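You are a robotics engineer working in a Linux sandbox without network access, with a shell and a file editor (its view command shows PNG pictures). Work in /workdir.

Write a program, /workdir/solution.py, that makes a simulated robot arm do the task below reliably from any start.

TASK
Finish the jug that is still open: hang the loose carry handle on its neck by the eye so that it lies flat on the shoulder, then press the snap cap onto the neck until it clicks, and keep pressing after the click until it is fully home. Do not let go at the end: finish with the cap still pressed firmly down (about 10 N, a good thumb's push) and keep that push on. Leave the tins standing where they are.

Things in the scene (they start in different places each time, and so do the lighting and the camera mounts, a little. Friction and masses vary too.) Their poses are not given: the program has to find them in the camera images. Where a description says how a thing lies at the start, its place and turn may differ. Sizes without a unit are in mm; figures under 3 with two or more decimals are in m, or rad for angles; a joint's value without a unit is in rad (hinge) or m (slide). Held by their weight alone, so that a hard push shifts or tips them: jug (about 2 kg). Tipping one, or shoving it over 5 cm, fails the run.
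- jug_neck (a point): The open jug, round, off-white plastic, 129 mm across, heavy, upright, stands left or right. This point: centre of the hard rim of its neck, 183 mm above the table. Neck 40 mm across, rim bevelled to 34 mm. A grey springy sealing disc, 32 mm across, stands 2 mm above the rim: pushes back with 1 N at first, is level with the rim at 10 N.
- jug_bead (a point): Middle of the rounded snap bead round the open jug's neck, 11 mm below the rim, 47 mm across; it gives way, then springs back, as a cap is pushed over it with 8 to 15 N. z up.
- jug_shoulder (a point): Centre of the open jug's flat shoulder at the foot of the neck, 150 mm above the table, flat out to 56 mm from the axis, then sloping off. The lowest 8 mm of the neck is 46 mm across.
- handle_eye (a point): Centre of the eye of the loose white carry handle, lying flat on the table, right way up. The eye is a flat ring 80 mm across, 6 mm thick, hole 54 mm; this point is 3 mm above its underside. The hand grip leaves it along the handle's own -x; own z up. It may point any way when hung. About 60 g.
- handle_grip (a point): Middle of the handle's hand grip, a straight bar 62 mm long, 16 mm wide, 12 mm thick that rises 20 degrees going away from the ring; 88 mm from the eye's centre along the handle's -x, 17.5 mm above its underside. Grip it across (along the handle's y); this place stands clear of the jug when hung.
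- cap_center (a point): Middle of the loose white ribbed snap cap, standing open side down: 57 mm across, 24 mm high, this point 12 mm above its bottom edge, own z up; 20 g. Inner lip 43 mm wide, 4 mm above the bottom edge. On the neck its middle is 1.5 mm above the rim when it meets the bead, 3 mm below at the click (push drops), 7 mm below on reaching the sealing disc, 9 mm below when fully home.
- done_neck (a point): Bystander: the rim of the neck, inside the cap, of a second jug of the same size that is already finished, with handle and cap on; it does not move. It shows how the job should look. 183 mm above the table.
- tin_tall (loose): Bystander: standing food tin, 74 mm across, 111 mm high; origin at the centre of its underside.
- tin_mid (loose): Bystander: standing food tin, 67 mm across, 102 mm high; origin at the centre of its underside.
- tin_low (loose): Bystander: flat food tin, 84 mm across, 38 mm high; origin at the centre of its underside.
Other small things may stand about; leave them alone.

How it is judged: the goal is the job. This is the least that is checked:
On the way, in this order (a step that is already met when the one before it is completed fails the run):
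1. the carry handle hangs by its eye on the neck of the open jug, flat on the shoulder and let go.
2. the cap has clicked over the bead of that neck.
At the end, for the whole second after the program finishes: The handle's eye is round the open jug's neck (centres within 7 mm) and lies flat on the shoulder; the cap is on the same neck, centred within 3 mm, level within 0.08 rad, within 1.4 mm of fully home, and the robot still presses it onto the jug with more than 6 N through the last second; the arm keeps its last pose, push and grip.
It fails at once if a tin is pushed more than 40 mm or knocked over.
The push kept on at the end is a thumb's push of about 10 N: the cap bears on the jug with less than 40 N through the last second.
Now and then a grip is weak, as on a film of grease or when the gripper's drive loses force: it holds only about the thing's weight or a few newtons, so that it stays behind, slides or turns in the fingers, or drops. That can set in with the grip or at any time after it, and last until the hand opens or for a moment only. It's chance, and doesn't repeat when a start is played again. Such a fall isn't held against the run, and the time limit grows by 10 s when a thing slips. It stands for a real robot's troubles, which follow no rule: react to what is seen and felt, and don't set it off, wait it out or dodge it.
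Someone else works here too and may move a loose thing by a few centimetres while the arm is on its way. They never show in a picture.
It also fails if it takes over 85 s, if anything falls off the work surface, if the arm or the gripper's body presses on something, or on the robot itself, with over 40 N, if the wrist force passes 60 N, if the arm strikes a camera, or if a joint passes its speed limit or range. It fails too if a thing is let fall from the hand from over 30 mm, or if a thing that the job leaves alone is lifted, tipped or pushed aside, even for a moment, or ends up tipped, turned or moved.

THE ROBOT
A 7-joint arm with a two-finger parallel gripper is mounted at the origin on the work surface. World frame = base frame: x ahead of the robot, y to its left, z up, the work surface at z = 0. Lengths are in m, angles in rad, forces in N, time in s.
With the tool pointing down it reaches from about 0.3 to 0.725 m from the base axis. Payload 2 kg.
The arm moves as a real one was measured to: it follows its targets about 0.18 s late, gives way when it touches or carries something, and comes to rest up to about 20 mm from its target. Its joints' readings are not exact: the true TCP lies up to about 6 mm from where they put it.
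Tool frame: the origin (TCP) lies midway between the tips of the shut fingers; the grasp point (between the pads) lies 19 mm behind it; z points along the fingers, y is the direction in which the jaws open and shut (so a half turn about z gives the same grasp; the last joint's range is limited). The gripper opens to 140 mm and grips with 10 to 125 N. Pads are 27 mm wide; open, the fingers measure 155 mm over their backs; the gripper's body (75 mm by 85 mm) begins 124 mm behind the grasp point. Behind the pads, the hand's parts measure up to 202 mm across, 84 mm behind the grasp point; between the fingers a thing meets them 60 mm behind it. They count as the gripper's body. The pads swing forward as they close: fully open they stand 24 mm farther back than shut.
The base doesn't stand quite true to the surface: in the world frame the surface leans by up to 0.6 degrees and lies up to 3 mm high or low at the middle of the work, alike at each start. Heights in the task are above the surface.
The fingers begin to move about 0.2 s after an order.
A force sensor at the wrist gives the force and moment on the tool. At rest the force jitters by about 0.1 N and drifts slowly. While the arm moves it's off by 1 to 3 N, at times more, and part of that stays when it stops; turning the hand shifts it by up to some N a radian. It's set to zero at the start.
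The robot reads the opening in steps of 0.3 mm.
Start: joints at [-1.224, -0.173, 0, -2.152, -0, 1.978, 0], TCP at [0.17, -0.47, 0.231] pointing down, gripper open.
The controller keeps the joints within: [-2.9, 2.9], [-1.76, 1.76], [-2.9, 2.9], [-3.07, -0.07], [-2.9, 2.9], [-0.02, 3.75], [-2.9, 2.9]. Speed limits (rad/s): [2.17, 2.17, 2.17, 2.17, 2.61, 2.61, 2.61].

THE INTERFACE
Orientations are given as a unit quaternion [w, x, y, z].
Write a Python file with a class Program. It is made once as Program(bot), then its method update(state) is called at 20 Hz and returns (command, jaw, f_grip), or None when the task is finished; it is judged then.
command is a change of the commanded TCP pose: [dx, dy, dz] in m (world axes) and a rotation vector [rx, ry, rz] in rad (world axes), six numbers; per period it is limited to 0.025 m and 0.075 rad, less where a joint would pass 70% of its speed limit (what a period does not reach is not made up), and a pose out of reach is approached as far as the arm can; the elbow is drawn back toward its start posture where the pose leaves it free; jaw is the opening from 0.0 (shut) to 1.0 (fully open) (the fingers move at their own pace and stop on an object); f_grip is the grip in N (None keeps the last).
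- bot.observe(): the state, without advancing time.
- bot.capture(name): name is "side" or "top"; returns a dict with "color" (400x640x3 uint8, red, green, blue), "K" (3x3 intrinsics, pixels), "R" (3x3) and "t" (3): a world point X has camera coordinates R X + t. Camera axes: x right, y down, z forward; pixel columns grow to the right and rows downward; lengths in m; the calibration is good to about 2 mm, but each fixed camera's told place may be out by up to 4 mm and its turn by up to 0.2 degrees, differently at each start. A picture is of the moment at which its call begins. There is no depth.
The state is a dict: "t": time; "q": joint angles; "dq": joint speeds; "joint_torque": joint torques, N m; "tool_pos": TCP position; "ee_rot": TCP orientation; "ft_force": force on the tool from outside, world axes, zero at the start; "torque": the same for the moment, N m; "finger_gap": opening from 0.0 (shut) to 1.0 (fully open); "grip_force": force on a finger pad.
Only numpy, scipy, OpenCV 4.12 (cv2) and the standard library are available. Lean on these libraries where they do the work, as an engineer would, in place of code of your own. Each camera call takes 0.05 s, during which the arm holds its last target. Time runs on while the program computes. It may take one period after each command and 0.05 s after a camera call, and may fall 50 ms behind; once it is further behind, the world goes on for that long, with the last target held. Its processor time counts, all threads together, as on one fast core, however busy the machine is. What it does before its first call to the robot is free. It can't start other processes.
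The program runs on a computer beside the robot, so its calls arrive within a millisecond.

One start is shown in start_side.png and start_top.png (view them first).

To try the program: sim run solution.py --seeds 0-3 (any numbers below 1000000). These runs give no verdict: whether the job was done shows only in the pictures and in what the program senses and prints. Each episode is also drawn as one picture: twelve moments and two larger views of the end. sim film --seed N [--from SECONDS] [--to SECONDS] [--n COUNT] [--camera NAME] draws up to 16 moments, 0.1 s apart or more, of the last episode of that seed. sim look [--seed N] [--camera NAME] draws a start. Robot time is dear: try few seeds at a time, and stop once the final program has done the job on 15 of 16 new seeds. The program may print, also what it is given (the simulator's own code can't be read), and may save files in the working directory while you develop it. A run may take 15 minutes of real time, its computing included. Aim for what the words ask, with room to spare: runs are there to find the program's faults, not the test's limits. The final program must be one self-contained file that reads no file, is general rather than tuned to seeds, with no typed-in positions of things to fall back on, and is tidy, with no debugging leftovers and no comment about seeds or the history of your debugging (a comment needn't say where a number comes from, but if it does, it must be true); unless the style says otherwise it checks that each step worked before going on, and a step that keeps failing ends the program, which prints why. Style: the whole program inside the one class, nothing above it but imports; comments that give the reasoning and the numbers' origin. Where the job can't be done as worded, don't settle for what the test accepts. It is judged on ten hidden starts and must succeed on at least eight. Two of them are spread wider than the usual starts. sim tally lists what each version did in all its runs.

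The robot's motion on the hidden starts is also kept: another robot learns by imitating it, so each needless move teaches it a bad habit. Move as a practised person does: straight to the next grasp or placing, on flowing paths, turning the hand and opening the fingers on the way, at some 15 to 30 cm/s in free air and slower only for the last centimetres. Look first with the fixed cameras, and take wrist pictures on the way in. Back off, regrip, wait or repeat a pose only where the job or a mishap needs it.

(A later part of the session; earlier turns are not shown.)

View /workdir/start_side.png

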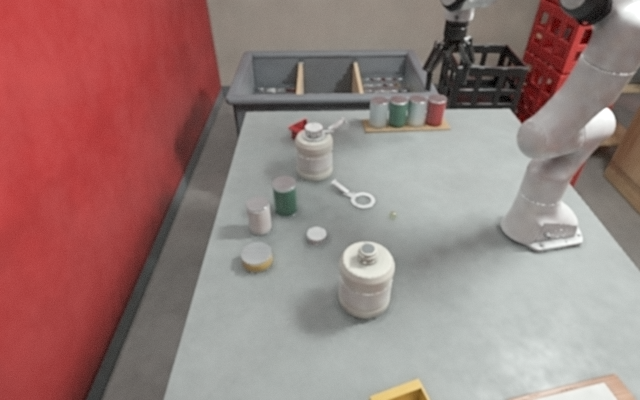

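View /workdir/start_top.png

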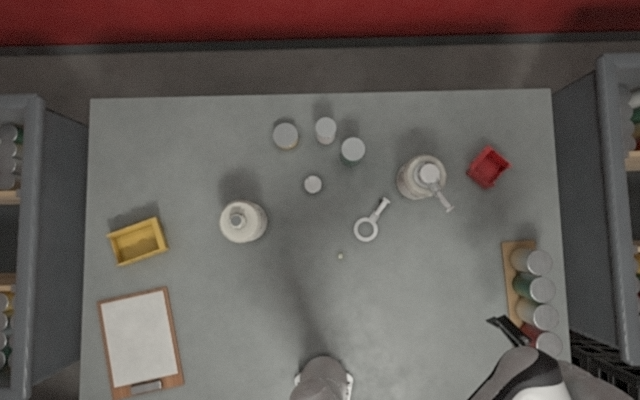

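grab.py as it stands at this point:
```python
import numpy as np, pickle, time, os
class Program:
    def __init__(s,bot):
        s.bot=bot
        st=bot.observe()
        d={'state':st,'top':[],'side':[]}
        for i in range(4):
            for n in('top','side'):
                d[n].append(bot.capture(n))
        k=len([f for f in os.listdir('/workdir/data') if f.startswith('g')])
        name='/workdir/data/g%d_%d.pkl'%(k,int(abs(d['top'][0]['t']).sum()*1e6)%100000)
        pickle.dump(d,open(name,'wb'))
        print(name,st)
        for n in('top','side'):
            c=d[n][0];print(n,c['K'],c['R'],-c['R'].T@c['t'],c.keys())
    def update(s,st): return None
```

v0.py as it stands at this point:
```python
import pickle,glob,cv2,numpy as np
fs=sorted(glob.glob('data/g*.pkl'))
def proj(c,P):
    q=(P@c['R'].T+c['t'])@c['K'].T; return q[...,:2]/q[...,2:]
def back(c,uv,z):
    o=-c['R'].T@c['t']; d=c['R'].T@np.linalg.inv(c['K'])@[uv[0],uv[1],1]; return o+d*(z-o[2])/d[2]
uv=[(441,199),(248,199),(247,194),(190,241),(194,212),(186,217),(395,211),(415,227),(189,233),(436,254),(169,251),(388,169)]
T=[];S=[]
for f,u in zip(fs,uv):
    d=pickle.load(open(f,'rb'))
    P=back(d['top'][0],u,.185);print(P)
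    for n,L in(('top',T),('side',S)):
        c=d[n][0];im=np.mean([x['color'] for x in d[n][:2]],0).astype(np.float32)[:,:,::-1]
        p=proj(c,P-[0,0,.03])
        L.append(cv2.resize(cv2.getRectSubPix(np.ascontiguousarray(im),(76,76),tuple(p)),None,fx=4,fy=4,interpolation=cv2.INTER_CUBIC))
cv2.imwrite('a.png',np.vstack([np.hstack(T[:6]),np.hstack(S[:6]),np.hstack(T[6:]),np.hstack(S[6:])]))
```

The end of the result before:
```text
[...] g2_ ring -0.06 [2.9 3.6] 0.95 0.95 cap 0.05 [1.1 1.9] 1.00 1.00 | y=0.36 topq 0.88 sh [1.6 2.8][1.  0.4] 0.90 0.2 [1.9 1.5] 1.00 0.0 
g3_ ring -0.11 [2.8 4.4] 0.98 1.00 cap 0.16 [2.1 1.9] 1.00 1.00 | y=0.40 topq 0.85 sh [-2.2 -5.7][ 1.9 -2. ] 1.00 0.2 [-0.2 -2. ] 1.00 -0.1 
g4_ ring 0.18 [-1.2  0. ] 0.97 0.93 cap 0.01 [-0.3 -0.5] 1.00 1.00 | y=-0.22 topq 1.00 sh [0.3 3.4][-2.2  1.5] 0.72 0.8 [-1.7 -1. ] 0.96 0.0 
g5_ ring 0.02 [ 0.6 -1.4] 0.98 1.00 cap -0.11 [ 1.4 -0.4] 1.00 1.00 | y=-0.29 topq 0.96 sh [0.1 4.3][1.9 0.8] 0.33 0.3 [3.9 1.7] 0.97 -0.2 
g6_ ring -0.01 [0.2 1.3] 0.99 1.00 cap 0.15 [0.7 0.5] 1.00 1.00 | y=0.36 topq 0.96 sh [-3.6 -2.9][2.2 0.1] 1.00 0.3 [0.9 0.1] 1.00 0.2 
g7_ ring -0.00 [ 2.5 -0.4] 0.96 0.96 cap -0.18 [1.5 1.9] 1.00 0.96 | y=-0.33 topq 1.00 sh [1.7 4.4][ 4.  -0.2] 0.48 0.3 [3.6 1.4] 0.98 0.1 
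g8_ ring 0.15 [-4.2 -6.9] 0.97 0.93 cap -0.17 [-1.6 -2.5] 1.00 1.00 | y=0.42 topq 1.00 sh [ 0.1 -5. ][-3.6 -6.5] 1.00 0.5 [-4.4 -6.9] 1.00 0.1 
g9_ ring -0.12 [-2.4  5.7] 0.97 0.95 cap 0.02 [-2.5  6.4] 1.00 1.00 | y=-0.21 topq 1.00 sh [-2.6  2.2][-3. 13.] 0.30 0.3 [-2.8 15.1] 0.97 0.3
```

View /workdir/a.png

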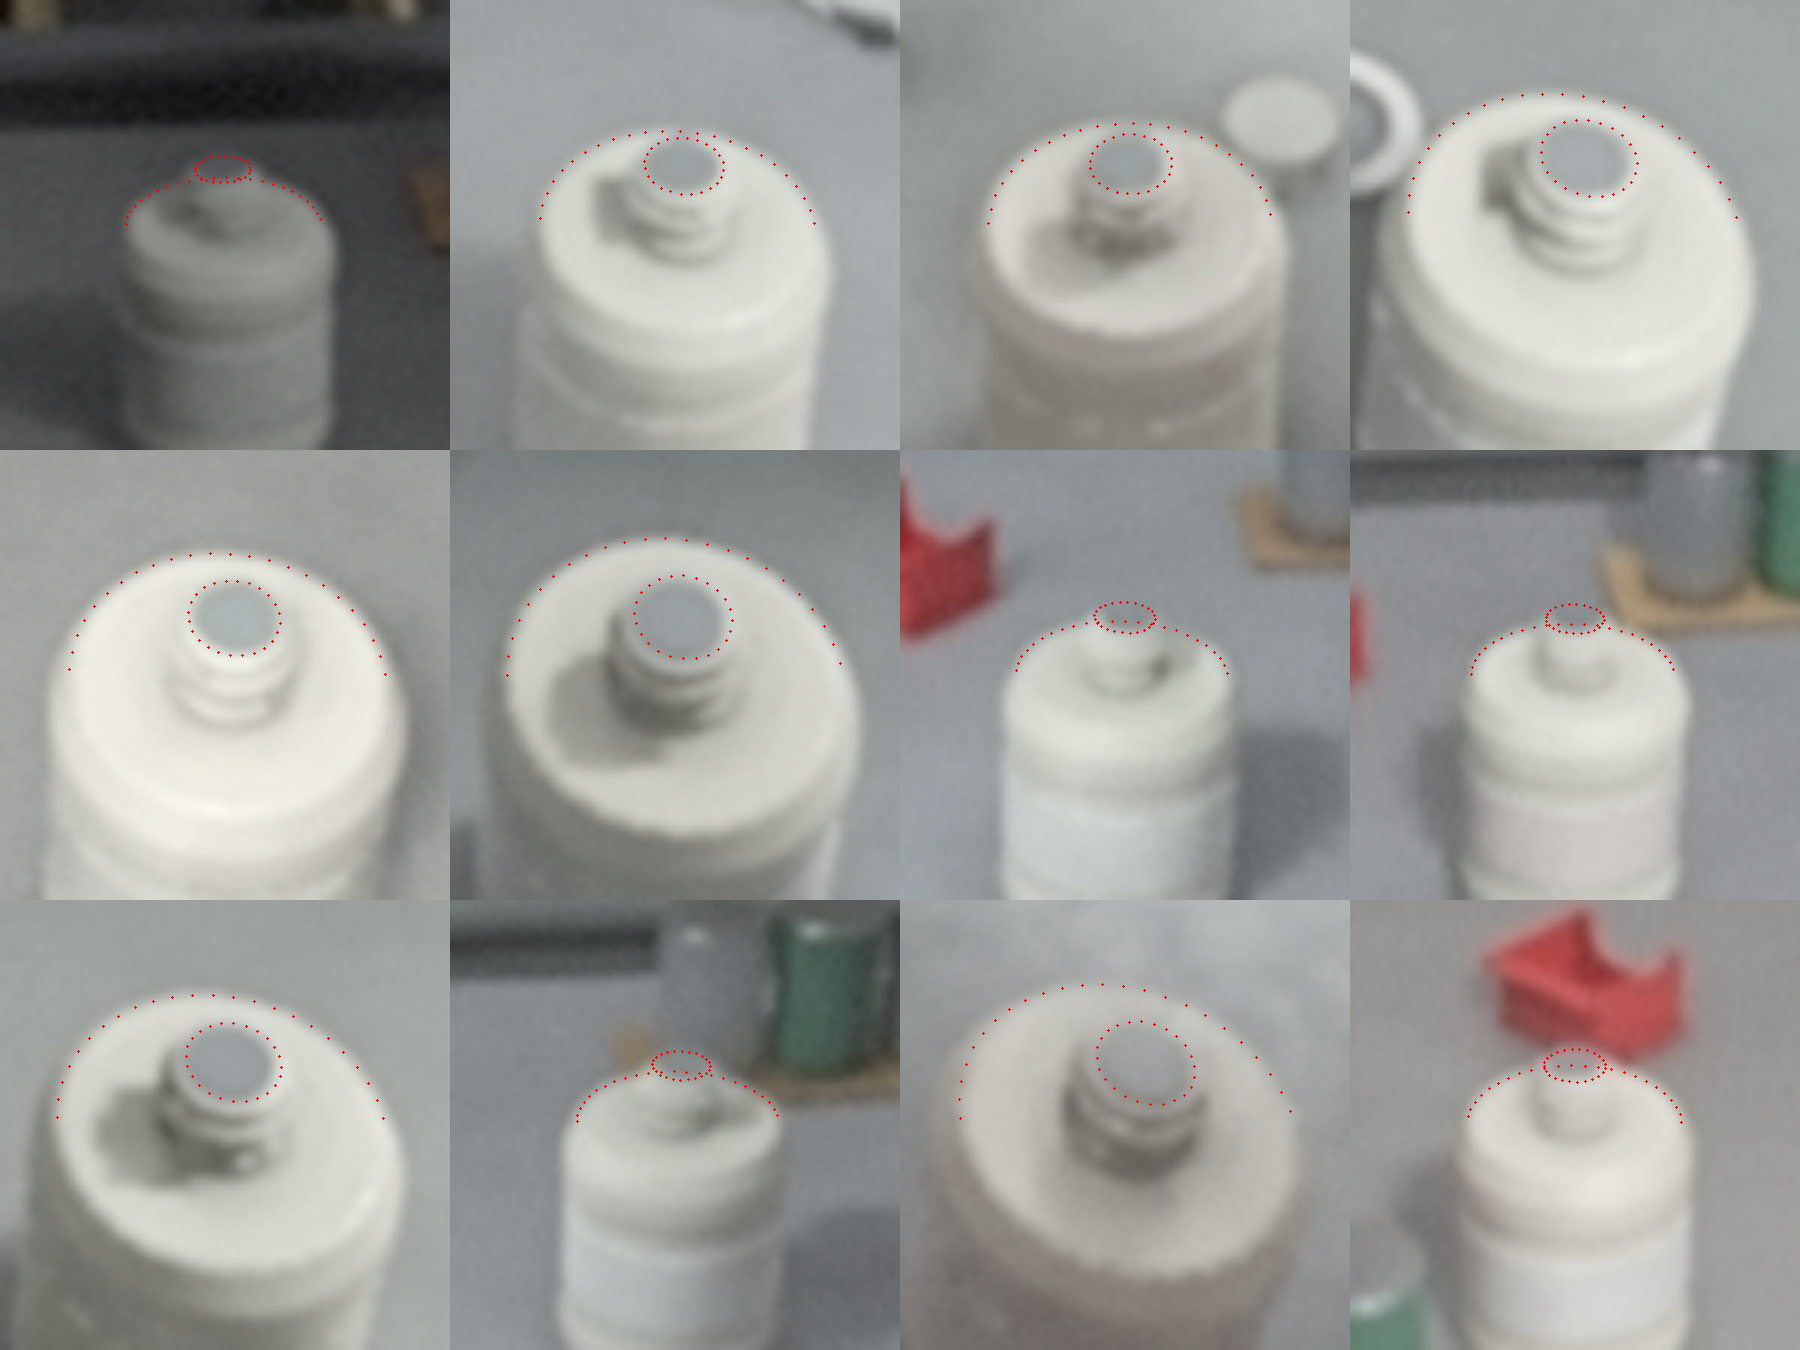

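```bash
cd /workdir; cat > solution.py <<'E'
import collections
import itertools

import cv2
import numpy as np
from scipy.spatial.transform import Rotation
from scipy.special import comb


class Program:
    """Hang the carry handle on the open jug, then press the snap cap home and hold it there.

    Things are found by fitting their known outlines to edges in the two fixed cameras. Cameras
    and arm disagree by more than the neck's clearance, so the carried thing is measured against
    the neck in the same pictures, and the last millimetres are felt with the wrist sensor.

    The job is a generator that yields once per control period. A hand pose is
    [x, y, z, yaw, pitch]; pitch turns about the jaw axis. The "hand frame" sits at the TCP with
    z up and y along the jaws.
    """

    class Failed(Exception):
        """A step keeps failing; the message says which."""

    PERIOD = 0.05
    TRIES = 4

    # Sizes from the task description.
    SHOULDER, RIM = 0.150, 0.183
    EYE_TO_GRIP = 0.088
    CAP_ON_BEAD, CAP_HOME = 0.1725, 0.162   # height of the cap's bottom edge
    FULL_GAP = 0.140

    AREA = np.array([[0.22, -0.56], [0.88, 0.56]])  # the arm's reach and a margin, x and y
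    CELL = 0.003                                    # search grid, about one pixel of the top camera

    # Panda links as modified DH rows (a, d, sine of the twist).
    LINKS = ((0, .333, 0), (0, 0, -1), (0, .316, 1), (.0825, 0, 1),
             (-.0825, .384, -1), (0, 0, 1), (.088, 0, 1))
    LAG = 0.18
    # Friction makes each joint trail its target. Measured: 0.013, 0.017, 0.028 and 0.010 rad on
    # joints 2, 4, 6 and 7, little on the rest. A bit less is fed forward, so as not to overshoot.
    SLACK = np.array([.002, .011, .002, .014, .003, .024, .008])
    # Joint steps just under the controller's 70 % cut-off, so that no command is cut short.
    JOINT_STEP = 0.62 * PERIOD * np.array([2.17] * 4 + [2.61] * 3)
    WRIST_RANGE = 2.65                              # of 2.9, leaving room for the elbow's drift

    CRUISE, CREEP, ACCEL, TURN = 0.30, 0.06, 0.6, 1.2   # m/s, m/s, m/s^2, rad/s
    HOLD_PUSH = 11.5    # the seal is level at 10 N; the rest is room for sensor drift
    MAX_PUSH = 22.0     # the bead gives way at 15 N at most

    def __init__(self, bot):
        self.bot = bot
        self.state = bot.observe()
        self.make_outlines()
        self.shift = {"top": np.zeros(3), "side": np.zeros(3)}

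        position, turn = self.hand()
        self.ref = np.r_[position, np.arctan2(turn[1, 0], turn[0, 0]), 0.0]
        self.start = self.ref.copy()
        self.expected = self.ref.copy()
        self.sent = position, Rotation.from_matrix(turn)
        self.trim, self.slack, self.last_goal = np.zeros(6), np.zeros(7), self.ref.copy()
        self.touching = False
        self.wrenches = collections.deque(maxlen=5)
        self.zero = np.zeros(6)
        self.gap, self.squeeze = self.FULL_GAP, 50.0
        self.bias = np.zeros(3)     # where the cameras see the TCP, less where the joints put it
        self.steps = self.job()

    def update(self, state):
        elapsed = state["t"] - self.state["t"]
        self.state = state
        self.expected += (self.ref - self.expected) * (1 - np.exp(-elapsed / (self.LAG - 0.025)))
        self.wrenches.append(np.r_[state["ft_force"], state["torque"]])
        try:
            next(self.steps)
        except StopIteration:
            return None
        except self.Failed as why:
            print("Stopped:", why)
            return None
        return self.servo(), self.gap / self.FULL_GAP, self.squeeze

    def say(self, text):
        print(f"{self.state['t']:5.1f} s  {text}")

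    # ------------------------------------------------------------------ the job

    def job(self):
        self.survey()
        for _ in range(self.TRIES):
            if (yield from self.pick_handle()) and (yield from self.hang_handle()):
                break
            yield from self.find_again("handle")
        else:
            raise self.Failed("the handle could not be hung on the neck")
        for _ in range(self.TRIES):
            if (yield from self.pick_cap()) and (yield from self.fit_cap()):
                return
            yield from self.find_again("cap")
        raise self.Failed("the cap could not be brought onto the neck")

    def pick_handle(self):
        """Grip the bar across, with the half turn that needs the least turning overall."""
        grip = self.handle[:3] - self.EYE_TO_GRIP * self.heading(self.handle[3])
        options = []
        for half_turns, full_turns in itertools.product(range(-3, 4), range(-2, 3)):
            first = self.handle[3] + half_turns * np.pi
            wish = self.across + half_turns * np.pi + full_turns * 2 * np.pi
            last = self.wrist_limited(wish, self.neck)
            if first == self.wrist_limited(first, grip):
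                cost = abs(first - self.ref[3]) + abs(last - first) + 20 * abs(last - wish)
                options.append((cost, first - self.handle[3], last))
        _, flip, self.neck_yaw = min(options)

        def aim():
            # Fingertips 6 mm above the table put the pads round the whole height of the bar.
            grip = self.handle[:3] - self.EYE_TO_GRIP * self.heading(self.handle[3])
            return np.r_[grip[:2] - self.bias[:2], 0.006, self.handle[3] + flip, 0]

        self.gap, self.squeeze = 0.056, 50.0
        if not (yield from self.grasp(aim, "handle", 0.016)):
            return False
        position, turn = self.hand()
        self.held = turn.T @ (self.handle[:3] - position), self.spin(-flip)
        self.held_cov = self.spread(.003, .007, .002, .005, .02, .005)
        self.pick_pose = self.ref.copy()
        return True

    def hang_handle(self):
        """Lower the eye over the neck until the shoulder is felt, and let go."""
        nudge = np.zeros(3)

        def aim():
            # The hand leans by as much as the handle has turned in the fingers.
            pitch = -self.droop() * np.sign(self.held[1][0, 0])
            turn = self.spin(self.neck_yaw, pitch)
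            seat = self.neck + nudge + [0, 0, self.SHOULDER]
            return np.r_[seat - turn @ self.held[0], self.neck_yaw, pitch]

        watch = self.watch_held_handle()
        above = self.RIM - self.SHOULDER + 0.002
        load = self.handle_outline[::6, :3] @ self.held[1].T + self.held[0] - [0, 0, 0.006]
        end = yield from self.travel(aim, above + 0.022, watch, load)
        for _ in range(self.TRIES):
            if end == "there":
                end = yield from self.lower(aim, above, watch, past=0.012, touch=1.8)
            height = self.state["tool_pos"][2] - aim()[2]
            # The bead, the lowest place where the eye could catch, is 22 mm above the shoulder.
            if end != "touch" or height < 0.012:
                break
            self.say(f"the eye caught on the neck, {height * 1000:.0f} mm too high")
            nudge[:2] += yield from self.feel_for_neck(self.held[0], 3.0)
            end = yield from self.straight(aim() + [0, 0, above + 0.012, 0, 0], watch)
        else:
            end = "caught"

        if end != "touch":
            self.say(f"the handle did not reach the shoulder ({end})")
            if end != "dropped":
                yield from self.put_handle_down()
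            return False

        # The pads centre the bar, so the eye's sideways offset is the arm's own error there.
        self.bias = self.spin(self.neck_yaw)[:, 1] * self.held[0][1] - nudge
        self.bias[2] = 0
        self.hung = np.r_[self.neck[:2], self.SHOULDER,
                          self.neck_yaw + np.arctan2(self.held[1][1, 0], self.held[1][0, 0])]
        self.say(f"handle on the shoulder ({height * 1000:+.1f} mm)")
        yield from self.let_go(0.05)
        self.obstacles.append(self.grip_obstacle(self.hung))
        return True

    def put_handle_down(self):
        """Lay the handle back where it lay; if it hangs eye down, draw it out flat on the way."""
        load = self.handle_outline[::6, :3] @ self.held[1].T + self.held[0]
        sag = max(-load[:, 2].min(), 0.0)
        forward = self.spin(self.pick_pose[3])[:, 0] * np.sign(self.held[1][0, 0] + 1e-9)
        landing = self.pick_pose.copy()
        landing[:3] += forward * self.EYE_TO_GRIP * (1 - np.cos(self.droop())) + [0, 0, sag]
        yield from self.travel(lambda: landing, 0.02, load=load)
        self.tare()
        yield from self.straight(self.pick_pose + [0, 0, 0.003, 0, 0], speed=0.08, touch=8.0)
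        yield from self.let_go(0.056)

    def pick_cap(self):
        """Grip the cap with the jaws turned as at the neck, unless that is tight by a neighbour."""
        self.gap, self.squeeze = 0.090, 60.0
        yaws = self.wrist_limited(self.neck_yaw + np.linspace(-1.6, 1.6, 33), self.cap)
        poses = np.c_[np.tile(np.r_[self.cap[:2], 0.004], (len(yaws), 1)), yaws]
        room = np.minimum(self.clearance(poses), 0.04)
        yaw = yaws[np.argmax(room - 0.008 * abs(yaws - self.neck_yaw))]

        def aim():
            # The tips end 6 mm above the cap's edge, which keeps them off the handle at the end.
            return np.r_[self.cap[:2] - self.bias[:2], 0.004, yaw, 0]

        if not (yield from self.grasp(aim, "cap", 0.057)):
            return False
        position, turn = self.hand()
        offset = turn.T @ (self.cap[:3] - position - self.bias)
        offset[1] = 0
        self.held = offset + self.spin(self.neck_yaw).T @ self.bias, np.eye(3)
        self.held_cov = self.spread(.003, .0003, .003, 0, .03, 0)
        return True

    def fit_cap(self):
        """Set the cap on the neck, press it over the bead and keep the push on."""
        nudge = np.zeros(3)

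        def aim():
            seat = self.neck + nudge + [0, 0, self.CAP_ON_BEAD]
            return np.r_[seat - self.spin(self.neck_yaw) @ self.held[0], self.neck_yaw, 0]

        watch = self.watch_held_cap()
        above = self.RIM - self.CAP_ON_BEAD + 0.002
        load = self.circle(0.0285, 0, count=8)[:, :3] + self.held[0]
        end = yield from self.travel(aim, above + 0.024, watch, load)
        for _ in range(self.TRIES):
            if end == "there":
                end = yield from self.lower(aim, above, watch, past=0.012, touch=1.5)
            if end == "dropped":
                self.say("the cap has slipped out of the fingers")
                return False
            if end == "touch":
                end = yield from self.press(aim()[2])
            if end == "home":
                return True
            if end != "caught":
                raise self.Failed("slid")
            self.say("the cap caught on the rim")
            nudge[:2] += yield from self.feel_for_neck(self.held[0], 8.0)
            end = yield from self.straight(aim() + [0, 0, above + 0.008, 0, 0], watch)
        raise self.Failed("the cap keeps catching on the rim")

    def press(self, bead):
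        """Push until the cap has clicked and stands on the hard rim under a steady push."""
        stroke = self.CAP_ON_BEAD - self.CAP_HOME
        peak, peak_z, clicked = 0.0, None, False
        recent = collections.deque(maxlen=8)
        for _ in range(200):
            push, z = self.wrench()[2], self.state["tool_pos"][2]
            recent.append((push, z))
            if not clicked and push > peak:
                peak, peak_z = push, z
            if not clicked and peak > 6 and push < peak - 2 and z < peak_z - 0.003:
                clicked = True
                self.say(f"click at {peak:.1f} N, {(peak_z - bead) * 1000:+.1f} mm")
            if z < bead - stroke - 0.007:
                return "slid"
            if push > self.MAX_PUSH and not clicked:
                return "caught"
            pushes, heights = np.transpose(recent)
            if clicked and np.ptp(heights) < 0.0004 and abs(pushes - self.HOLD_PUSH).max() < 1.3:
                self.say(f"cap home, {(peak_z - z) * 1000:.1f} mm past the peak, {push:.1f} N")
                return "home"
            # The arm is a spring of about 0.6 N/mm: 25 mm/s raises the push by 15 N/s.
            self.lean(np.clip(0.003 * (self.HOLD_PUSH - push), -0.01, 0.02) if clicked else 0.025)
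            yield
        return "slid"

    def feel_for_neck(self, centre, push):
        """Return a step toward the neck, told by the side on which the held thing rests on it."""
        for _ in range(20):
            if self.wrench()[2] > push:
                break
            self.lean(0.015)
            yield
        for _ in range(self.wrenches.maxlen):
            yield
        position, turn = self.hand()
        wrench = np.mean(self.wrenches, axis=0) - self.zero
        arm = turn @ (centre - [0, 0, 0.244])
        moment = wrench[3:] - np.cross(arm, wrench[:3])
        side = np.array([-moment[1], moment[0]]) / max(wrench[2], 1.0)
        self.say(f"resting at {side * 1000} {wrench}")
        self.relax()
        return 0.005 * side / max(np.linalg.norm(side), 0.01)

    def grasp(self, aim, name, width):
        """Go to a thing on the table, following it if it is moved, and close on it."""
        watch = self.watch_table(name)
        yield from self.travel(aim, 0.05, watch)
        end = yield from self.lower(aim, 0.03, watch, touch=4.0, tolerance=0.005)
        if end == "touch":
            height = self.state["tool_pos"][2] - aim()[2]
            self.relax()
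            if height > 0.008:
                self.say(f"the fingers came down on the {name}")
                return False
            self.say("table")
            yield from self.straight(self.ref + [0, 0, 0.004, 0, 0])
        self.gap = 0.0
        for _ in range(30):
            yield
            if self.state["grip_force"] > 0.6 * self.squeeze or self.opening() < width / 2:
                break
        # The pads give by up to 4 mm under the grip.
        if not -0.007 < self.opening() - width < 0.003:
            self.say(f"missed the {name}: the jaws closed to {self.opening() * 1000:.0f} mm")
            yield from self.let_go(width + 0.035)
            return False
        return True

    def let_go(self, gap):
        target = min(gap, self.opening() + 0.015)
        self.gap = gap
        if self.touching:
            self.relax()
        for _ in range(20):
            if self.opening() > target - 0.002:
                break
            yield

    def find_again(self, name):
        """After a mishap, draw back until the cameras have a clear view of the thing."""
        self.gap = max(self.gap, 0.056)
        bearing = np.arctan2(self.ref[1], self.ref[0])
        for reach, swing in ((0.36, 0.0), (0.42, -1.0), (0.42, 1.0)):
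            spot = reach * self.heading(swing if swing else bearing)
            pose = np.r_[spot[:2], 0.26, self.wrist_limited(self.ref[3], spot), 0]
            yield from self.travel(lambda: pose, 0.0, stop=True)
            views = [self.picture("top", "table"), self.picture("side", "table")]
            found = self.locate(views, name, *self.AREA)
            if found[1] > 0.75:
                setattr(self, name, self.refine(views, name, found[0]))
                return
        raise self.Failed(f"the {name} is not to be seen lying right way up on the table")

    # ------------------------------------------------------------------ watching on the way
    # Each watcher is a generator that is stepped once per period and yields a mishap or None.
    # A picture holds the arm for a period, so they take one every few periods only.

    def watch_table(self, name):
        """Follow a thing on the table, which someone may shift while the hand is on its way."""
        for camera in itertools.cycle(("top", "side")):
            yield from (None, None, None)
            old = getattr(self, name)
            away = np.linalg.norm(self.state["tool_pos"] - old[:3])
            if away > 0.33 or self.state["tool_pos"][2] < 0.025:
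                continue
            view = self.picture(camera, "table")
            new, score = self.locate([view], name, old[:2] - 0.06, old[:2] + 0.06, old[3])
            outline = self.handle_outline if name == "handle" else self.cap_outline
            scores = self.contrast(view, outline, np.array([old[:3], new[:3]]),
                                   self.spin(np.array([old[3], new[3]])))
            if score > 0.55 and scores[1] > max(scores[0] + 0.2, 0.5):
                new = self.refine([view], name, new)
                new[3] = old[3] + (new[3] - old[3] + np.pi) % (2 * np.pi) - np.pi
                setattr(self, name, new)
                self.say(f"the {name} has moved by {np.linalg.norm(new[:2] - old[:2]) * 1000:.0f} mm {camera} {score} {scores}")

    def watch_held_handle(self):
        """Keep track of the eye in the hand, and notice when the handle turns or drops."""
        pivot = np.array([0, 0, 0.011])     # the middle of the bar, between the pads
        swings = self.spin(0, np.linspace(-1.6, 1.6, 65))
        for camera in itertools.cycle(("side", "top")):
            for _ in range(3):
                yield "dropped" if self.opening() < 0.006 else None
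            position, turn = self.hand()
            view = self.picture(camera, "neck")
            places = pivot + swings @ (self.held[0] - pivot)
            scores = self.contrast(view, self.handle_outline, position + places @ turn.T,
                                   turn @ swings @ self.held[1])
            best = np.argmax(scores)
            if scores[best] > max(scores[len(swings) // 2] + 0.2, 0.5):
                self.held = places[best], swings[best] @ self.held[1]
                self.held_cov = self.held_cov + self.spread(.004, 0, .004, 0, .05, 0)
                self.say(f"the handle has turned in the fingers, to {self.droop():.2f} rad")
            self.held_cov = self.held_cov + self.spread(.0007, .0007, .0007, 0, .008, 0)
            self.track(view, self.handle_outline, position, turn)
            if abs(self.droop()) > 0.45:
                yield "turned"

    def watch_held_cap(self):
        while True:
            for _ in range(4):
                yield "dropped" if self.opening() < 0.045 else None
            self.picture("side", "neck")

    def track(self, view, outline, position, turn):
        """Kalman update of the held thing's pose in the hand from one picture."""
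        both = np.kron(np.eye(2), turn)
        place, attitude, cov, share = self.fit(view, outline, position + turn @ self.held[0],
                                               turn @ self.held[1], both @ self.held_cov @ both.T)
        if share > 0.4:
            self.held = turn.T @ (place - position), turn.T @ attitude
            self.held_cov = both.T @ cov @ both
        return share

    def droop(self):
        """By how much the held handle's eye has swung down."""
        return np.arctan2(-self.held[1][2, 0], self.held[1][2, 2])

    # ------------------------------------------------------------------ moving

    def travel(self, aim, hover, watch=None, load=None, stop=False):
        """Sweep in one curve to `hover` above aim(), which may change on the way."""
        planned = aim()
        path = self.route(planned + [0, 0, hover, 0, 0], load)
        steps = np.diff(path, axis=0)
        # Turning counts as distance, so that the speed limit also bounds the turning rate.
        along = np.r_[0, np.cumsum(np.maximum(np.linalg.norm(steps[:, :3], axis=1),
                                              abs(steps[:, 3]) * self.CRUISE / self.TURN))]
        done, speed, change, rate = 0.0, 0.02, np.zeros(5), np.zeros(5)
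        end_speed = 0.02 if stop else self.CREEP
        while done < along[-1]:
            mishap = next(watch) if watch else None
            if mishap:
                return mishap
            behind = aim() - planned - change
            rate += 0.5 * (0.25 * behind - rate)
            change += rate
            left = along[-1] - done
            # Gentler braking than starting: the arm runs on for its lag.
            speed = min(speed + self.ACCEL * self.PERIOD, self.CRUISE,
                        np.sqrt(end_speed ** 2 + self.ACCEL * left))
            done += speed * self.PERIOD
            self.ref = np.array([np.interp(done, along, column) for column in path.T]) + change
            yield
        return "there"

    def route(self, end, load):
        """The shortest arch (a Bezier curve) to `end` that keeps hand and load clear."""
        u = np.linspace(0, 1, 48)[:, None]
        k = np.arange(6)
        blend = comb(5, k) * u ** k * (1 - u) ** (5 - k)
        low = self.ref[2] < 0.2
        paths = []
        for rise, fall in itertools.product((0, .04, .08, .12, .17, .22, .28, .34), repeat=2):
            if rise >= 0.08 * low and fall >= 0.04:
                first, last = self.ref + [0, 0, rise, 0, 0], end + [0, 0, fall, 0, 0]
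                paths.append(blend @ [self.ref, first, first, last, last, end])
        paths = np.array(paths)
        room = self.clearance(paths, load)
        # 35 mm covers the errors and the corner that the lagging arm cuts; less at the two ends.
        need = np.full(room.shape, 0.035)
        for i in (0, -1):
            sideways = np.linalg.norm(paths[..., :2] - paths[:, [i], :2], axis=2)
            need = np.minimum(need, room[:, [i]] + 0.7 * sideways)
        length = np.linalg.norm(np.diff(paths[..., :3], axis=1), axis=2).sum(1)
        return paths[np.argmin(length + 30 * np.maximum(need - room, 0).max(1))]

    def clearance(self, poses, load=None):
        """Least distance of hand and load from the obstacles, which are upright cylinders."""
        half = max(self.gap, self.opening() if load is not None else 0) / 2
        # Fingertip, finger's back, knuckle (202 mm across when fully open) and body.
        corners = ((.014, half + .01, 0), (.014, half + .025, .06),
                   (.02, .063 + .54 * half, .1), (.04, .045, .14))
        points = np.array([(x * i, y * j, z) for x, y, z in corners for i in (-1, 1) for j in (-1, 1)])
        if load is not None:
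            points = np.r_[points, load]
        flat = (poses[..., :1] + 1j * poses[..., 1:2]
                + np.exp(1j * poses[..., 3:4]) * (points[:, 0] + 1j * points[:, 1]))
        height = poses[..., 2:3] + points[:, 2]
        return np.min([np.maximum(abs(flat - (x + 1j * y)) - radius, height - top).min(-1)
                       for x, y, radius, top in self.obstacles], axis=0)

    def lower(self, aim, gate, watch, past=0.0, touch=2.0, tolerance=0.0015):
        """Come straight down to `past` below aim(), or until something is touched.

        The hand only passes the height `gate`, where it could first strike, when it is lined up.
        """
        speed, waited = self.CREEP, 0
        self.tare()
        for _ in range(200):
            goal = aim()
            height = self.state["tool_pos"][2] - goal[2]
            if height > gate + 0.006:
                self.tare()
            elif self.wrench()[2] > touch:
                self.touching = True
                return "touch"
            if height < 0.002 - past:
                return "there"
            mishap = next(watch)
            if mishap:
                return mishap
            error = np.linalg.norm(self.state["tool_pos"][:2] - goal[:2])
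            left = self.ref[2] - goal[2]
            wish = np.clip(0.02 + 1.2 * left, 0.02, self.CREEP)
            if error > tolerance and gate < left < gate + 0.012 and waited < 30:
                wish, waited = min(wish, 4 * max(left - gate - 0.004, 0)), waited + 1
            speed += 0.6 * (wish - speed)
            z = max(self.ref[2] - speed * self.PERIOD, goal[2] - past - 0.001)
            self.ref = self.ref + 0.3 * (goal - self.ref)
            self.ref[2] = z
            yield
        return "there"

    def straight(self, pose, watch=None, speed=0.06, touch=np.inf):
        """A short straight move that eases in and out."""
        start = self.ref.copy()
        count = int(np.linalg.norm(pose[:3] - start[:3]) / speed / self.PERIOD) + 3
        for u in np.linspace(0, 1, count + 1)[1:]:
            mishap = next(watch) if watch else None
            if mishap:
                return mishap
            if self.wrench()[2] > touch:
                self.touching = True
                return "touch"
            self.ref = start + (pose - start) * u * u * (3 - 2 * u)
            yield
        return "there"

    def lean(self, speed):
        """Press further down while giving way sideways, so that the neck can centre the load."""
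        self.ref[:2] += 0.0015 * self.PERIOD * np.clip(self.wrench()[:2], -5, 5)
        self.ref[2] -= speed * self.PERIOD

    def relax(self):
        """Take the push off by putting the target where the hand is."""
        self.ref[:3] = self.expected[:3] = self.state["tool_pos"]
        self.touching = False

    def servo(self):
        """The command that brings the arm onto self.ref in spite of its sag and friction."""
        position, turn = self.hand()
        jacobian = self.jacobian()
        inverse = np.linalg.pinv(jacobian)
        error = np.r_[self.expected[:3] - position,
                      Rotation.from_matrix(self.spin(*self.expected[3:]) @ turn.T).as_rotvec()]
        if self.touching:
            error[:3] = 0
        # At speed the error is mostly lag, which must not be learnt as an offset.
        hurry = np.linalg.norm((self.ref - self.expected) * [1, 1, 1, .2, .2]) / 0.025
        learnt = 2.0 * self.PERIOD * error / (1 + hurry ** 2)
        self.trim = np.clip(self.trim + learnt, -self.TRIM, self.TRIM)

        # When a joint reverses, its target has to cross the friction band before it moves.
        moved = self.ref - self.last_goal
        self.last_goal = self.ref.copy()
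        twist = np.r_[moved[:3], turn[:, 1] * moved[4] + [0, 0, moved[3]]] + learnt
        if not self.touching:
            self.slack = np.clip(self.slack + 3 * inverse @ twist, -self.SLACK, self.SLACK)
        extra = self.trim + jacobian @ self.slack

        target = Rotation.from_rotvec(extra[3:]) * Rotation.from_matrix(self.spin(*self.ref[3:]))
        step = np.r_[self.ref[:3] + extra[:3] - self.sent[0], (target * self.sent[1].inv()).as_rotvec()]
        step /= max(1, np.linalg.norm(step[:3]) / 0.024, np.linalg.norm(step[3:]) / 0.072,
                    abs(inverse @ step / self.JOINT_STEP).max())
        self.sent = self.sent[0] + step[:3], Rotation.from_rotvec(step[3:]) * self.sent[1]
        return step

    TRIM = np.array([.025] * 3 + [.06] * 3)

    def jacobian(self):
        frame, columns = np.eye(4), []
        for (a, d, sa), angle in zip(self.LINKS, self.state["q"]):
            ca, c, s = 1 - abs(sa), np.cos(angle), np.sin(angle)
            frame = frame @ [[c, -s, 0, a], [s * ca, c * ca, -sa, -sa * d],
                             [s * sa, c * sa, ca, ca * d], [0, 0, 0, 1]]
            axis = frame[:3, 2]
            columns.append(np.r_[np.cross(axis, self.state["tool_pos"] - frame[:3, 3]), axis])
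        return np.transpose(columns)

    def wrist_limited(self, yaw, place):
        """The nearest yaw that the last joint allows there: it stands at bearing minus yaw."""
        bearing = np.arctan2(place[1], place[0])
        return np.clip(yaw, bearing - self.WRIST_RANGE, bearing + self.WRIST_RANGE)

    def hand(self):
        """Position and rotation matrix of the hand frame."""
        tool = Rotation.from_quat(self.state["ee_rot"], scalar_first=True).as_matrix()
        return np.array(self.state["tool_pos"]), tool * [1, -1, -1]

    def opening(self):
        return self.state["finger_gap"] * self.FULL_GAP

    def tare(self):
        self.zero = np.mean(self.wrenches, axis=0)

    def wrench(self):
        return self.wrenches[-1] - self.zero

    @staticmethod
    def spin(yaw, pitch=0.0):
        return Rotation.from_euler("ZY", np.stack(np.broadcast_arrays(yaw, pitch), -1)).as_matrix()

    @staticmethod
    def heading(yaw):
        return np.array([np.cos(yaw), np.sin(yaw), 0])

    @staticmethod
    def spread(*sigmas):
        """Covariance of a pose (x, y, z, three turns); a sigma of 0 pins that freedom."""
        return np.diag(np.maximum(sigmas, 1e-5) ** 2)

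    # ------------------------------------------------------------------ seeing
    # An outline has one row per edge point: position (3), outward normal (3), height of the wall
    # below the edge, and +1 if the thing is brighter than its ground, -1 if darker, 0 if either.

    @staticmethod
    def circle(radius, z, wall=0.0, count=32, sign=1, hole=False, span=(0, 2 * np.pi)):
        angle = span[0] + (np.arange(count) + 0.5) * (span[1] - span[0]) / count
        out = np.c_[np.cos(angle), np.sin(angle), np.zeros(count)]
        return np.c_[radius * out + [0, 0, z], -out if hole else out,
                     np.full(count, wall), np.full(count, sign)]

    def make_outlines(self):
        # The ring's outer edge is left open where the grip joins it.
        self.ring_outline = np.r_[self.circle(0.040, 0.006, 0.006, 32, span=(-2.6, 2.6)),
                                  self.circle(0.027, 0.006, 0.006, 24, hole=True)]
        slope = np.tan(np.radians(20))
        self.bar_outline = np.array([[-x, 0.008 * side, 0.024 + slope * (x - self.EYE_TO_GRIP),
                                      0, side, 0, 0.012, 1]
                                     for x in np.linspace(0.068, 0.108, 8) for side in (-1, 1)])
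        self.handle_outline = np.r_[self.ring_outline, self.bar_outline]
        self.cap_outline = self.circle(0.0285, 0.024, 0.024)
        self.disc_outline = self.circle(0.016, self.RIM + 0.002, count=24, sign=-1)
        self.jug_outline = self.circle(0.061, 0.146, count=40)  # half way down the shoulder's slope

    def survey(self):
        """Find everything while the arm is still out of the picture."""
        views = top, side = self.picture("top"), self.picture("side")
        flat = self.spread(.02, .02, 0, 0, 0, 0)

        # Only the open jug shows the grey disc.
        neck, score = self.search([top], np.r_[self.disc_outline, self.jug_outline], *self.AREA)
        if score < 0.55:
            raise self.Failed("the open jug is not to be seen")
        neck = self.fit(top, self.disc_outline, neck, np.eye(3), flat)[0]
        sight = np.arctan2(*(side["eye"] - neck)[1::-1])
        # From the side the disc is small, but the shoulder's far edge stands out.
        far_edge = self.circle(0.057, 0.149, count=24, span=(sight + np.pi / 2, sight + 1.5 * np.pi))
        outline = np.r_[self.disc_outline, far_edge]
        seen = self.search([side], outline, neck[:2] - 0.024, neck[:2] + 0.024)[0]
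        at_neck = self.fit(side, outline, seen, np.eye(3), flat)[0] - neck

        self.obstacles = [(*neck[:2], 0.065, self.SHOULDER), (*neck[:2], 0.03, self.RIM + 0.003)]
        done = self.search([top], self.jug_outline, *self.AREA, avoid=self.obstacles)[0]
        done[2] = self.SHOULDER
        self.obstacles += [(*done[:2], 0.065, self.RIM + 0.003),
                           self.grip_obstacle(np.r_[done, self.bar_heading([top], done)])]

        found, gaps = {}, [at_neck]
        for name, outline in (("handle", self.ring_outline), ("cap", self.cap_outline)):
            pose, score = self.locate(views, name, *self.AREA)
            if score < 0.55:
                raise self.Failed(f"the {name} is not to be seen")
            found[name] = pose = self.refine([top], name, pose)
            seen, _, _, share = self.fit(side, outline, pose[:3], self.spin(pose[3]), flat, 0.011)
            if share > 0.7:
                gaps.append(seen - pose[:3])

        # Shift the cameras until they agree, at table height and at the neck. They meet half way
        # in x; in y the top camera is the better one, as the side camera looks along it.
        on_table = np.mean(gaps[1:] or gaps, axis=0)
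        common = on_table * [0.5, 0.35, 0]
        self.shift = {("top", "table"): -common, ("side", "table"): on_table - common,
                      ("top", "neck"): -common, ("side", "neck"): at_neck - common}
        self.neck = neck + common
        self.handle, self.cap = (found[name] + np.r_[common, 0] for name in ("handle", "cap"))
        # With the jaws along its line of sight, the side camera sees the eye or cap past the fingers.
        self.across = sight - np.pi / 2

        loose = [(*pose[:2], 0.04, 0) for pose in found.values()]
        for radius, height in ((0.037, 0.111), (0.042, 0.038), (0.0335, 0.102)):
            lid = self.circle(radius, height, count=24, sign=0)
            tin = self.search(views, lid, *self.AREA, avoid=self.obstacles + loose)[0]
            self.obstacles.append((*tin[:2], radius, height))

    def grip_obstacle(self, pose):
        """The grip of a hung handle."""
        grip = pose[:3] - 0.095 * self.heading(pose[3])
        return (*grip[:2], 0.03, self.SHOULDER + 0.042)

    def locate(self, views, name, low, high, yaw=None):
        """Rough [x, y, 0, yaw] and score of the handle or the cap on the table."""
        outline = self.ring_outline if name == "handle" else self.cap_outline
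        place, score = self.search(views, outline, low, high, avoid=self.obstacles[:3])
        return np.r_[place, self.bar_heading(views, place, yaw) if name == "handle" else 0], score

    def refine(self, views, name, pose):
        outline = self.handle_outline if name == "handle" else self.cap_outline
        place, turn = pose[:3], self.spin(pose[3])
        cov = self.spread(.01, .01, 0, 0, 0, .1 * (name == "handle"))
        for view in views:
            place, turn, cov, _ = self.fit(view, outline, place, turn, cov)
        return np.r_[place, np.arctan2(turn[1, 0], turn[0, 0])]

    def bar_heading(self, views, eye, near=None):
        """Yaw of the handle whose eye is at `eye`; an earlier yaw wins if the bar is hidden."""
        turns = np.linspace(-np.pi, np.pi, 121)
        yaws = turns + (near or 0.0)
        places = np.tile(eye, (len(yaws), 1))
        scores = sum(self.contrast(view, self.bar_outline, places, self.spin(yaws)) for view in views)
        if near is not None:
            scores = np.maximum(scores, 0.45) - 0.4 * abs(turns)
        return yaws[np.argmax(scores)]

    def picture(self, camera, level=None):
        shot = self.bot.capture(camera)
        rotation = shot["R"]
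        eye = -rotation.T @ shot["t"] - self.shift.get((camera, level), 0)
        grey = cv2.transform(shot["color"].astype(np.float32), np.full((1, 3), 1 / 3))
        return {"grey": cv2.GaussianBlur(grey, (0, 0), 0.5) + 10, "eye": eye,
                "matrix": shot["K"] @ np.c_[rotation, -rotation @ eye]}

    @staticmethod
    def sample(view, points):
        """Brightness at a two-dimensional array of world points."""
        pixels = points @ view["matrix"][:, :3].T + view["matrix"][:, 3]
        pixels = (pixels[..., :2] / pixels[..., 2:]).astype(np.float32)
        return cv2.remap(view["grey"], pixels, None, cv2.INTER_CUBIC, borderMode=cv2.BORDER_REPLICATE)

    def contrast(self, view, outline, places, turns):
        """For each of several poses, how much brighter it is just inside the outline (-1 to 1)."""
        points = outline[:, :3] @ turns.transpose(0, 2, 1) + places[:, None]
        step = 0.004 * outline[:, 3:6] @ turns.transpose(0, 2, 1)
        inside, outside = self.sample(view, points - step), self.sample(view, points + step)
        return np.tanh(20 * (inside - outside) / (inside + outside)).mean(1)

    def search(self, views, outline, low, high, avoid=()):
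        """The place where brightness slopes across the outline most consistently, and its score."""
        pad = 25    # cells, more than the largest outline's radius
        width, depth = np.ceil((high - low) / self.CELL).astype(int)
        corner = low - pad * self.CELL
        total = np.zeros((depth, width), np.float32)
        for view in views:
            votes = np.zeros_like(total)
            for z in np.unique(outline[:, 2]):
                to_image = view["matrix"] @ [[self.CELL, 0, corner[0]], [0, self.CELL, corner[1]],
                                             [0, 0, z], [0, 0, 1]]
                plan = np.log(cv2.warpPerspective(
                    view["grey"], to_image, (width + 2 * pad, depth + 2 * pad),
                    flags=cv2.INTER_LINEAR | cv2.WARP_INVERSE_MAP, borderMode=cv2.BORDER_REPLICATE))
                gx, gy = cv2.Sobel(plan, -1, 1, 0, scale=1 / 8), cv2.Sobel(plan, -1, 0, 1, scale=1 / 8)
                size = np.sqrt(gx ** 2 + gy ** 2 + 0.02 ** 2)   # slopes under 2 % a cell count less
                gx, gy = gx / size, gy / size
                for x, y, _, nx, ny, _, _, sign in outline[outline[:, 2] == z].tolist():
                    row, column = pad + round(y / self.CELL), pad + round(x / self.CELL)
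                    window = np.s_[row:row + depth, column:column + width]
                    slope = gx[window] * nx + gy[window] * ny
                    votes += -sign * slope if sign else slope ** 2
            # A second camera may disagree with the first by a few cells.
            total += votes if view is views[0] else cv2.dilate(votes, np.ones((5, 5)))
        for x, y, radius, _ in avoid:
            centre = np.round(([x, y] - low) / self.CELL).astype(int)
            cv2.circle(total, centre.tolist(), int((radius + 0.025) / self.CELL), -1, -1)
        _, best, _, cell = cv2.minMaxLoc(total)
        return np.r_[low + self.CELL * np.array(cell), 0], best / len(outline) / len(views)

    def fit(self, view, outline, place, turn, cov, reach=0.008):
        """Move a pose with covariance `cov` onto the edges in one picture.

        Returns position, rotation, covariance and the share of the outline that found its edge.
        A seventh unknown takes up the swelling of bright things by blur.
        """
        prior = np.diag(np.full(7, 0.001 ** -2))
        prior[:6, :6] = np.linalg.inv(cov)
        moved, sign, rows = np.zeros(7), outline[:, 7], np.arange(len(outline))
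        for span in (reach, 0.7 * reach, 0.005, 0.004):
            offsets, pitch = np.linspace(-span - 0.003, span + 0.003, 25, retstep=True)
            points, normals, up = outline[:, :3] @ turn.T + place, outline[:, 3:6] @ turn.T, turn[:, 2]
            rays = points - view["eye"]
            slant = (normals * rays).sum(1) / (rays @ up)
            # Where the wall below an edge faces the camera, either of its borders may be the one seen.
            wall = outline[:, 6] * np.maximum(slant, 0)
            variance = 0.001 ** 2 * (1 + slant ** 2) + wall ** 2

            # The nearest clear edge along each normal, to a fraction of a pixel.
            profile = self.sample(view, points[:, None] + offsets[:, None] * normals[:, None])
            slope = -np.gradient(profile, pitch / self.CELL, axis=1) / profile.mean(1, keepdims=True)
            slope *= sign[:, None]
            before, middle, after = slope[:, :-2], slope[:, 1:-1], slope[:, 2:]
            peaks = np.clip(middle, 0, 0.08) * (middle >= before) * (middle > after)
            k = np.argmax(peaks * np.exp(-0.5 * (offsets[1:-1] / span) ** 2), axis=1)
            a, b, c = before[rows, k], middle[rows, k], after[rows, k]
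            edge = offsets[k + 1] + pitch * np.clip((c - a) / np.maximum(4 * b - 2 * a - 2 * c, 1e-9), -1, 1)
            edge -= np.minimum(wall, 0.003) / 2
            trust = np.minimum(peaks[rows, k] / 0.04, 1)

            # Robust least squares. Neighbouring points share their errors, so four count as one.
            effect = normals - slant[:, None] * up
            design = np.c_[effect, np.cross(points - place, effect), sign]
            step = np.zeros(7)
            for scale in (span, span / 2, span / 3):
                misfit = (edge - design @ step) ** 2 / (scale ** 2 * (1 + slant ** 2))
                weight = trust / variance / (1 + misfit) ** 2 / 4
                information = design.T @ (design * weight[:, None]) + prior
                step = np.linalg.solve(information, design.T @ (weight * edge) - prior @ moved)
            moved[:6] += step[:6]
            place, turn = place + step[:3], Rotation.from_rotvec(step[3:6]).as_matrix() @ turn
        share = np.average(trust * ((edge - design @ step) ** 2 < 4 * variance), weights=1 / variance)
        return place, turn, np.linalg.inv(information)[:6, :6], share
E
cat > mkdev.py <<'E'
# builds dev.py = solution.py + logging subclass
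s=open('/workdir/solution.py').read().replace('class Program:','class Base:')
s+='''
import pickle,sys,time
class Program(Base):
    def __init__(self,bot):
        self.L=[];self.pics=[];self.tr=[];self.msgs=[];me=self
        class B:
            def observe(s): return bot.observe()
            def capture(s,n):
                st=bot.observe();c=bot.capture(n);me.pics.append((n,st,c,getattr(me,'held',None),me.phase()));return c
        super().__init__(B())
    def phase(self):
        g=self.steps;n=[]
        while g is not None and hasattr(g,'gi_code'): n.append(g.gi_code.co_name);g=g.gi_yieldfrom
        return '/'.join(n[1:]) or (self.L[-1]['ph'] if self.L else '')
    def track(self,view,outline,position,turn):
        r=super().track(view,outline,position,turn);self.tr.append((self.state['t'],self.pics[-1][0],r,self.held,np.sqrt(np.diag(self.held_cov))));return r
    def update(self,state):
        t=time.process_time()
        try: r=super().update(state)
        except Exception:
            import traceback;traceback.print_exc(file=sys.stdout);r=None
        self.L.append(dict(st=state,ref=self.ref.copy(),exp=self.expected.copy(),sent=self.sent[0].copy(),trim=self.trim.copy(),zero=self.zero.copy(),ph=self.phase(),cpu=time.process_time()-t,gap=self.gap))
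        if r is None:
            self.bot.capture('side');self.bot.capture('top')
            k='%d_%d'%(self.neck[0]*1000,self.neck[1]*1000)
            d={a:b for a,b in self.__dict__.items() if a not in('bot','steps','watch')}
            pickle.dump(d,open('/workdir/data/r_%s.pkl'%k,'wb'));print('log',k)
        return r
'''
open('/workdir/dev.py','w').write(s)
E
python3 mkdev.py; cat > v6.py <<'E'
import pickle,glob,time,cv2,numpy as np
from solution import Program
out=[]
for f in sorted(glob.glob('data/g*.pkl')):
    d=pickle.load(open(f,'rb'))
    class B:
        observe=lambda s:d['state']
        capture=lambda s,n:d[n][1]
    P=Program(B());t=time.time();P.survey();t1=time.time();P.update(d['state']);print(f,t1-t,time.time()-t1,P.neck_yaw)
    im=d['top'][0]['color'][:,:,::-1].copy();M=P.picture('top')['matrix']
    for x,y,r,h in P.obstacles:
        q=np.c_[P.circle(r,h)[:,:3]+[x,y,0],np.ones(32)]@M.T
        for u in q[:,:2]/q[:,2:]:cv2.circle(im,tuple(np.round(u).astype(int)),0,(0,0,255))
    out.append(cv2.resize(im[90:300,140:480],None,fx=1.8,fy=1.8))
cv2.imwrite('a.png',np.vstack([np.hstack(out[i:i+3]) for i in(0,3,6,9)]))
E
python3 v6.py
```

View /workdir/a.png

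```text
data/g0_48497.pkl 0.1023106575012207 0.10239386558532715 -3.1787054678539652
data/g10_80248.pkl 0.09372282028198242 0.10486745834350586 -0.11567677467873305
data/g11_63332.pkl 0.07189083099365234 0.0732882022857666 -0.06365175987950722
data/g1_28730.pkl 0.07981276512145996 0.08568954467773438 2.8411107191358305
data/g2_68871.pkl 0.07042574882507324 0.07607126235961914 -0.13770615956422727
data/g3_44424.pkl 0.07092499732971191 0.07446098327636719 -0.23730528441226983
data/g4_41963.pkl 0.06999468803405762 0.07394027709960938 -0.05831834659526258
data/g5_28652.pkl 0.06775164604187012 0.07080268859863281 -0.10071774838667835
data/g6_66930.pkl 0.07087063789367676 0.07562375068664551 -0.2678647191306165
data/g7_21579.pkl 0.07137060165405273 0.07126283645629883 -3.2825432200147624
data/g8_76602.pkl 0.06628608703613281 0.07494330406188965 2.6893700400549303
data/g9_56902.pkl 0.06444430351257324 0.06928634643554688 -2.9480701515800054
```

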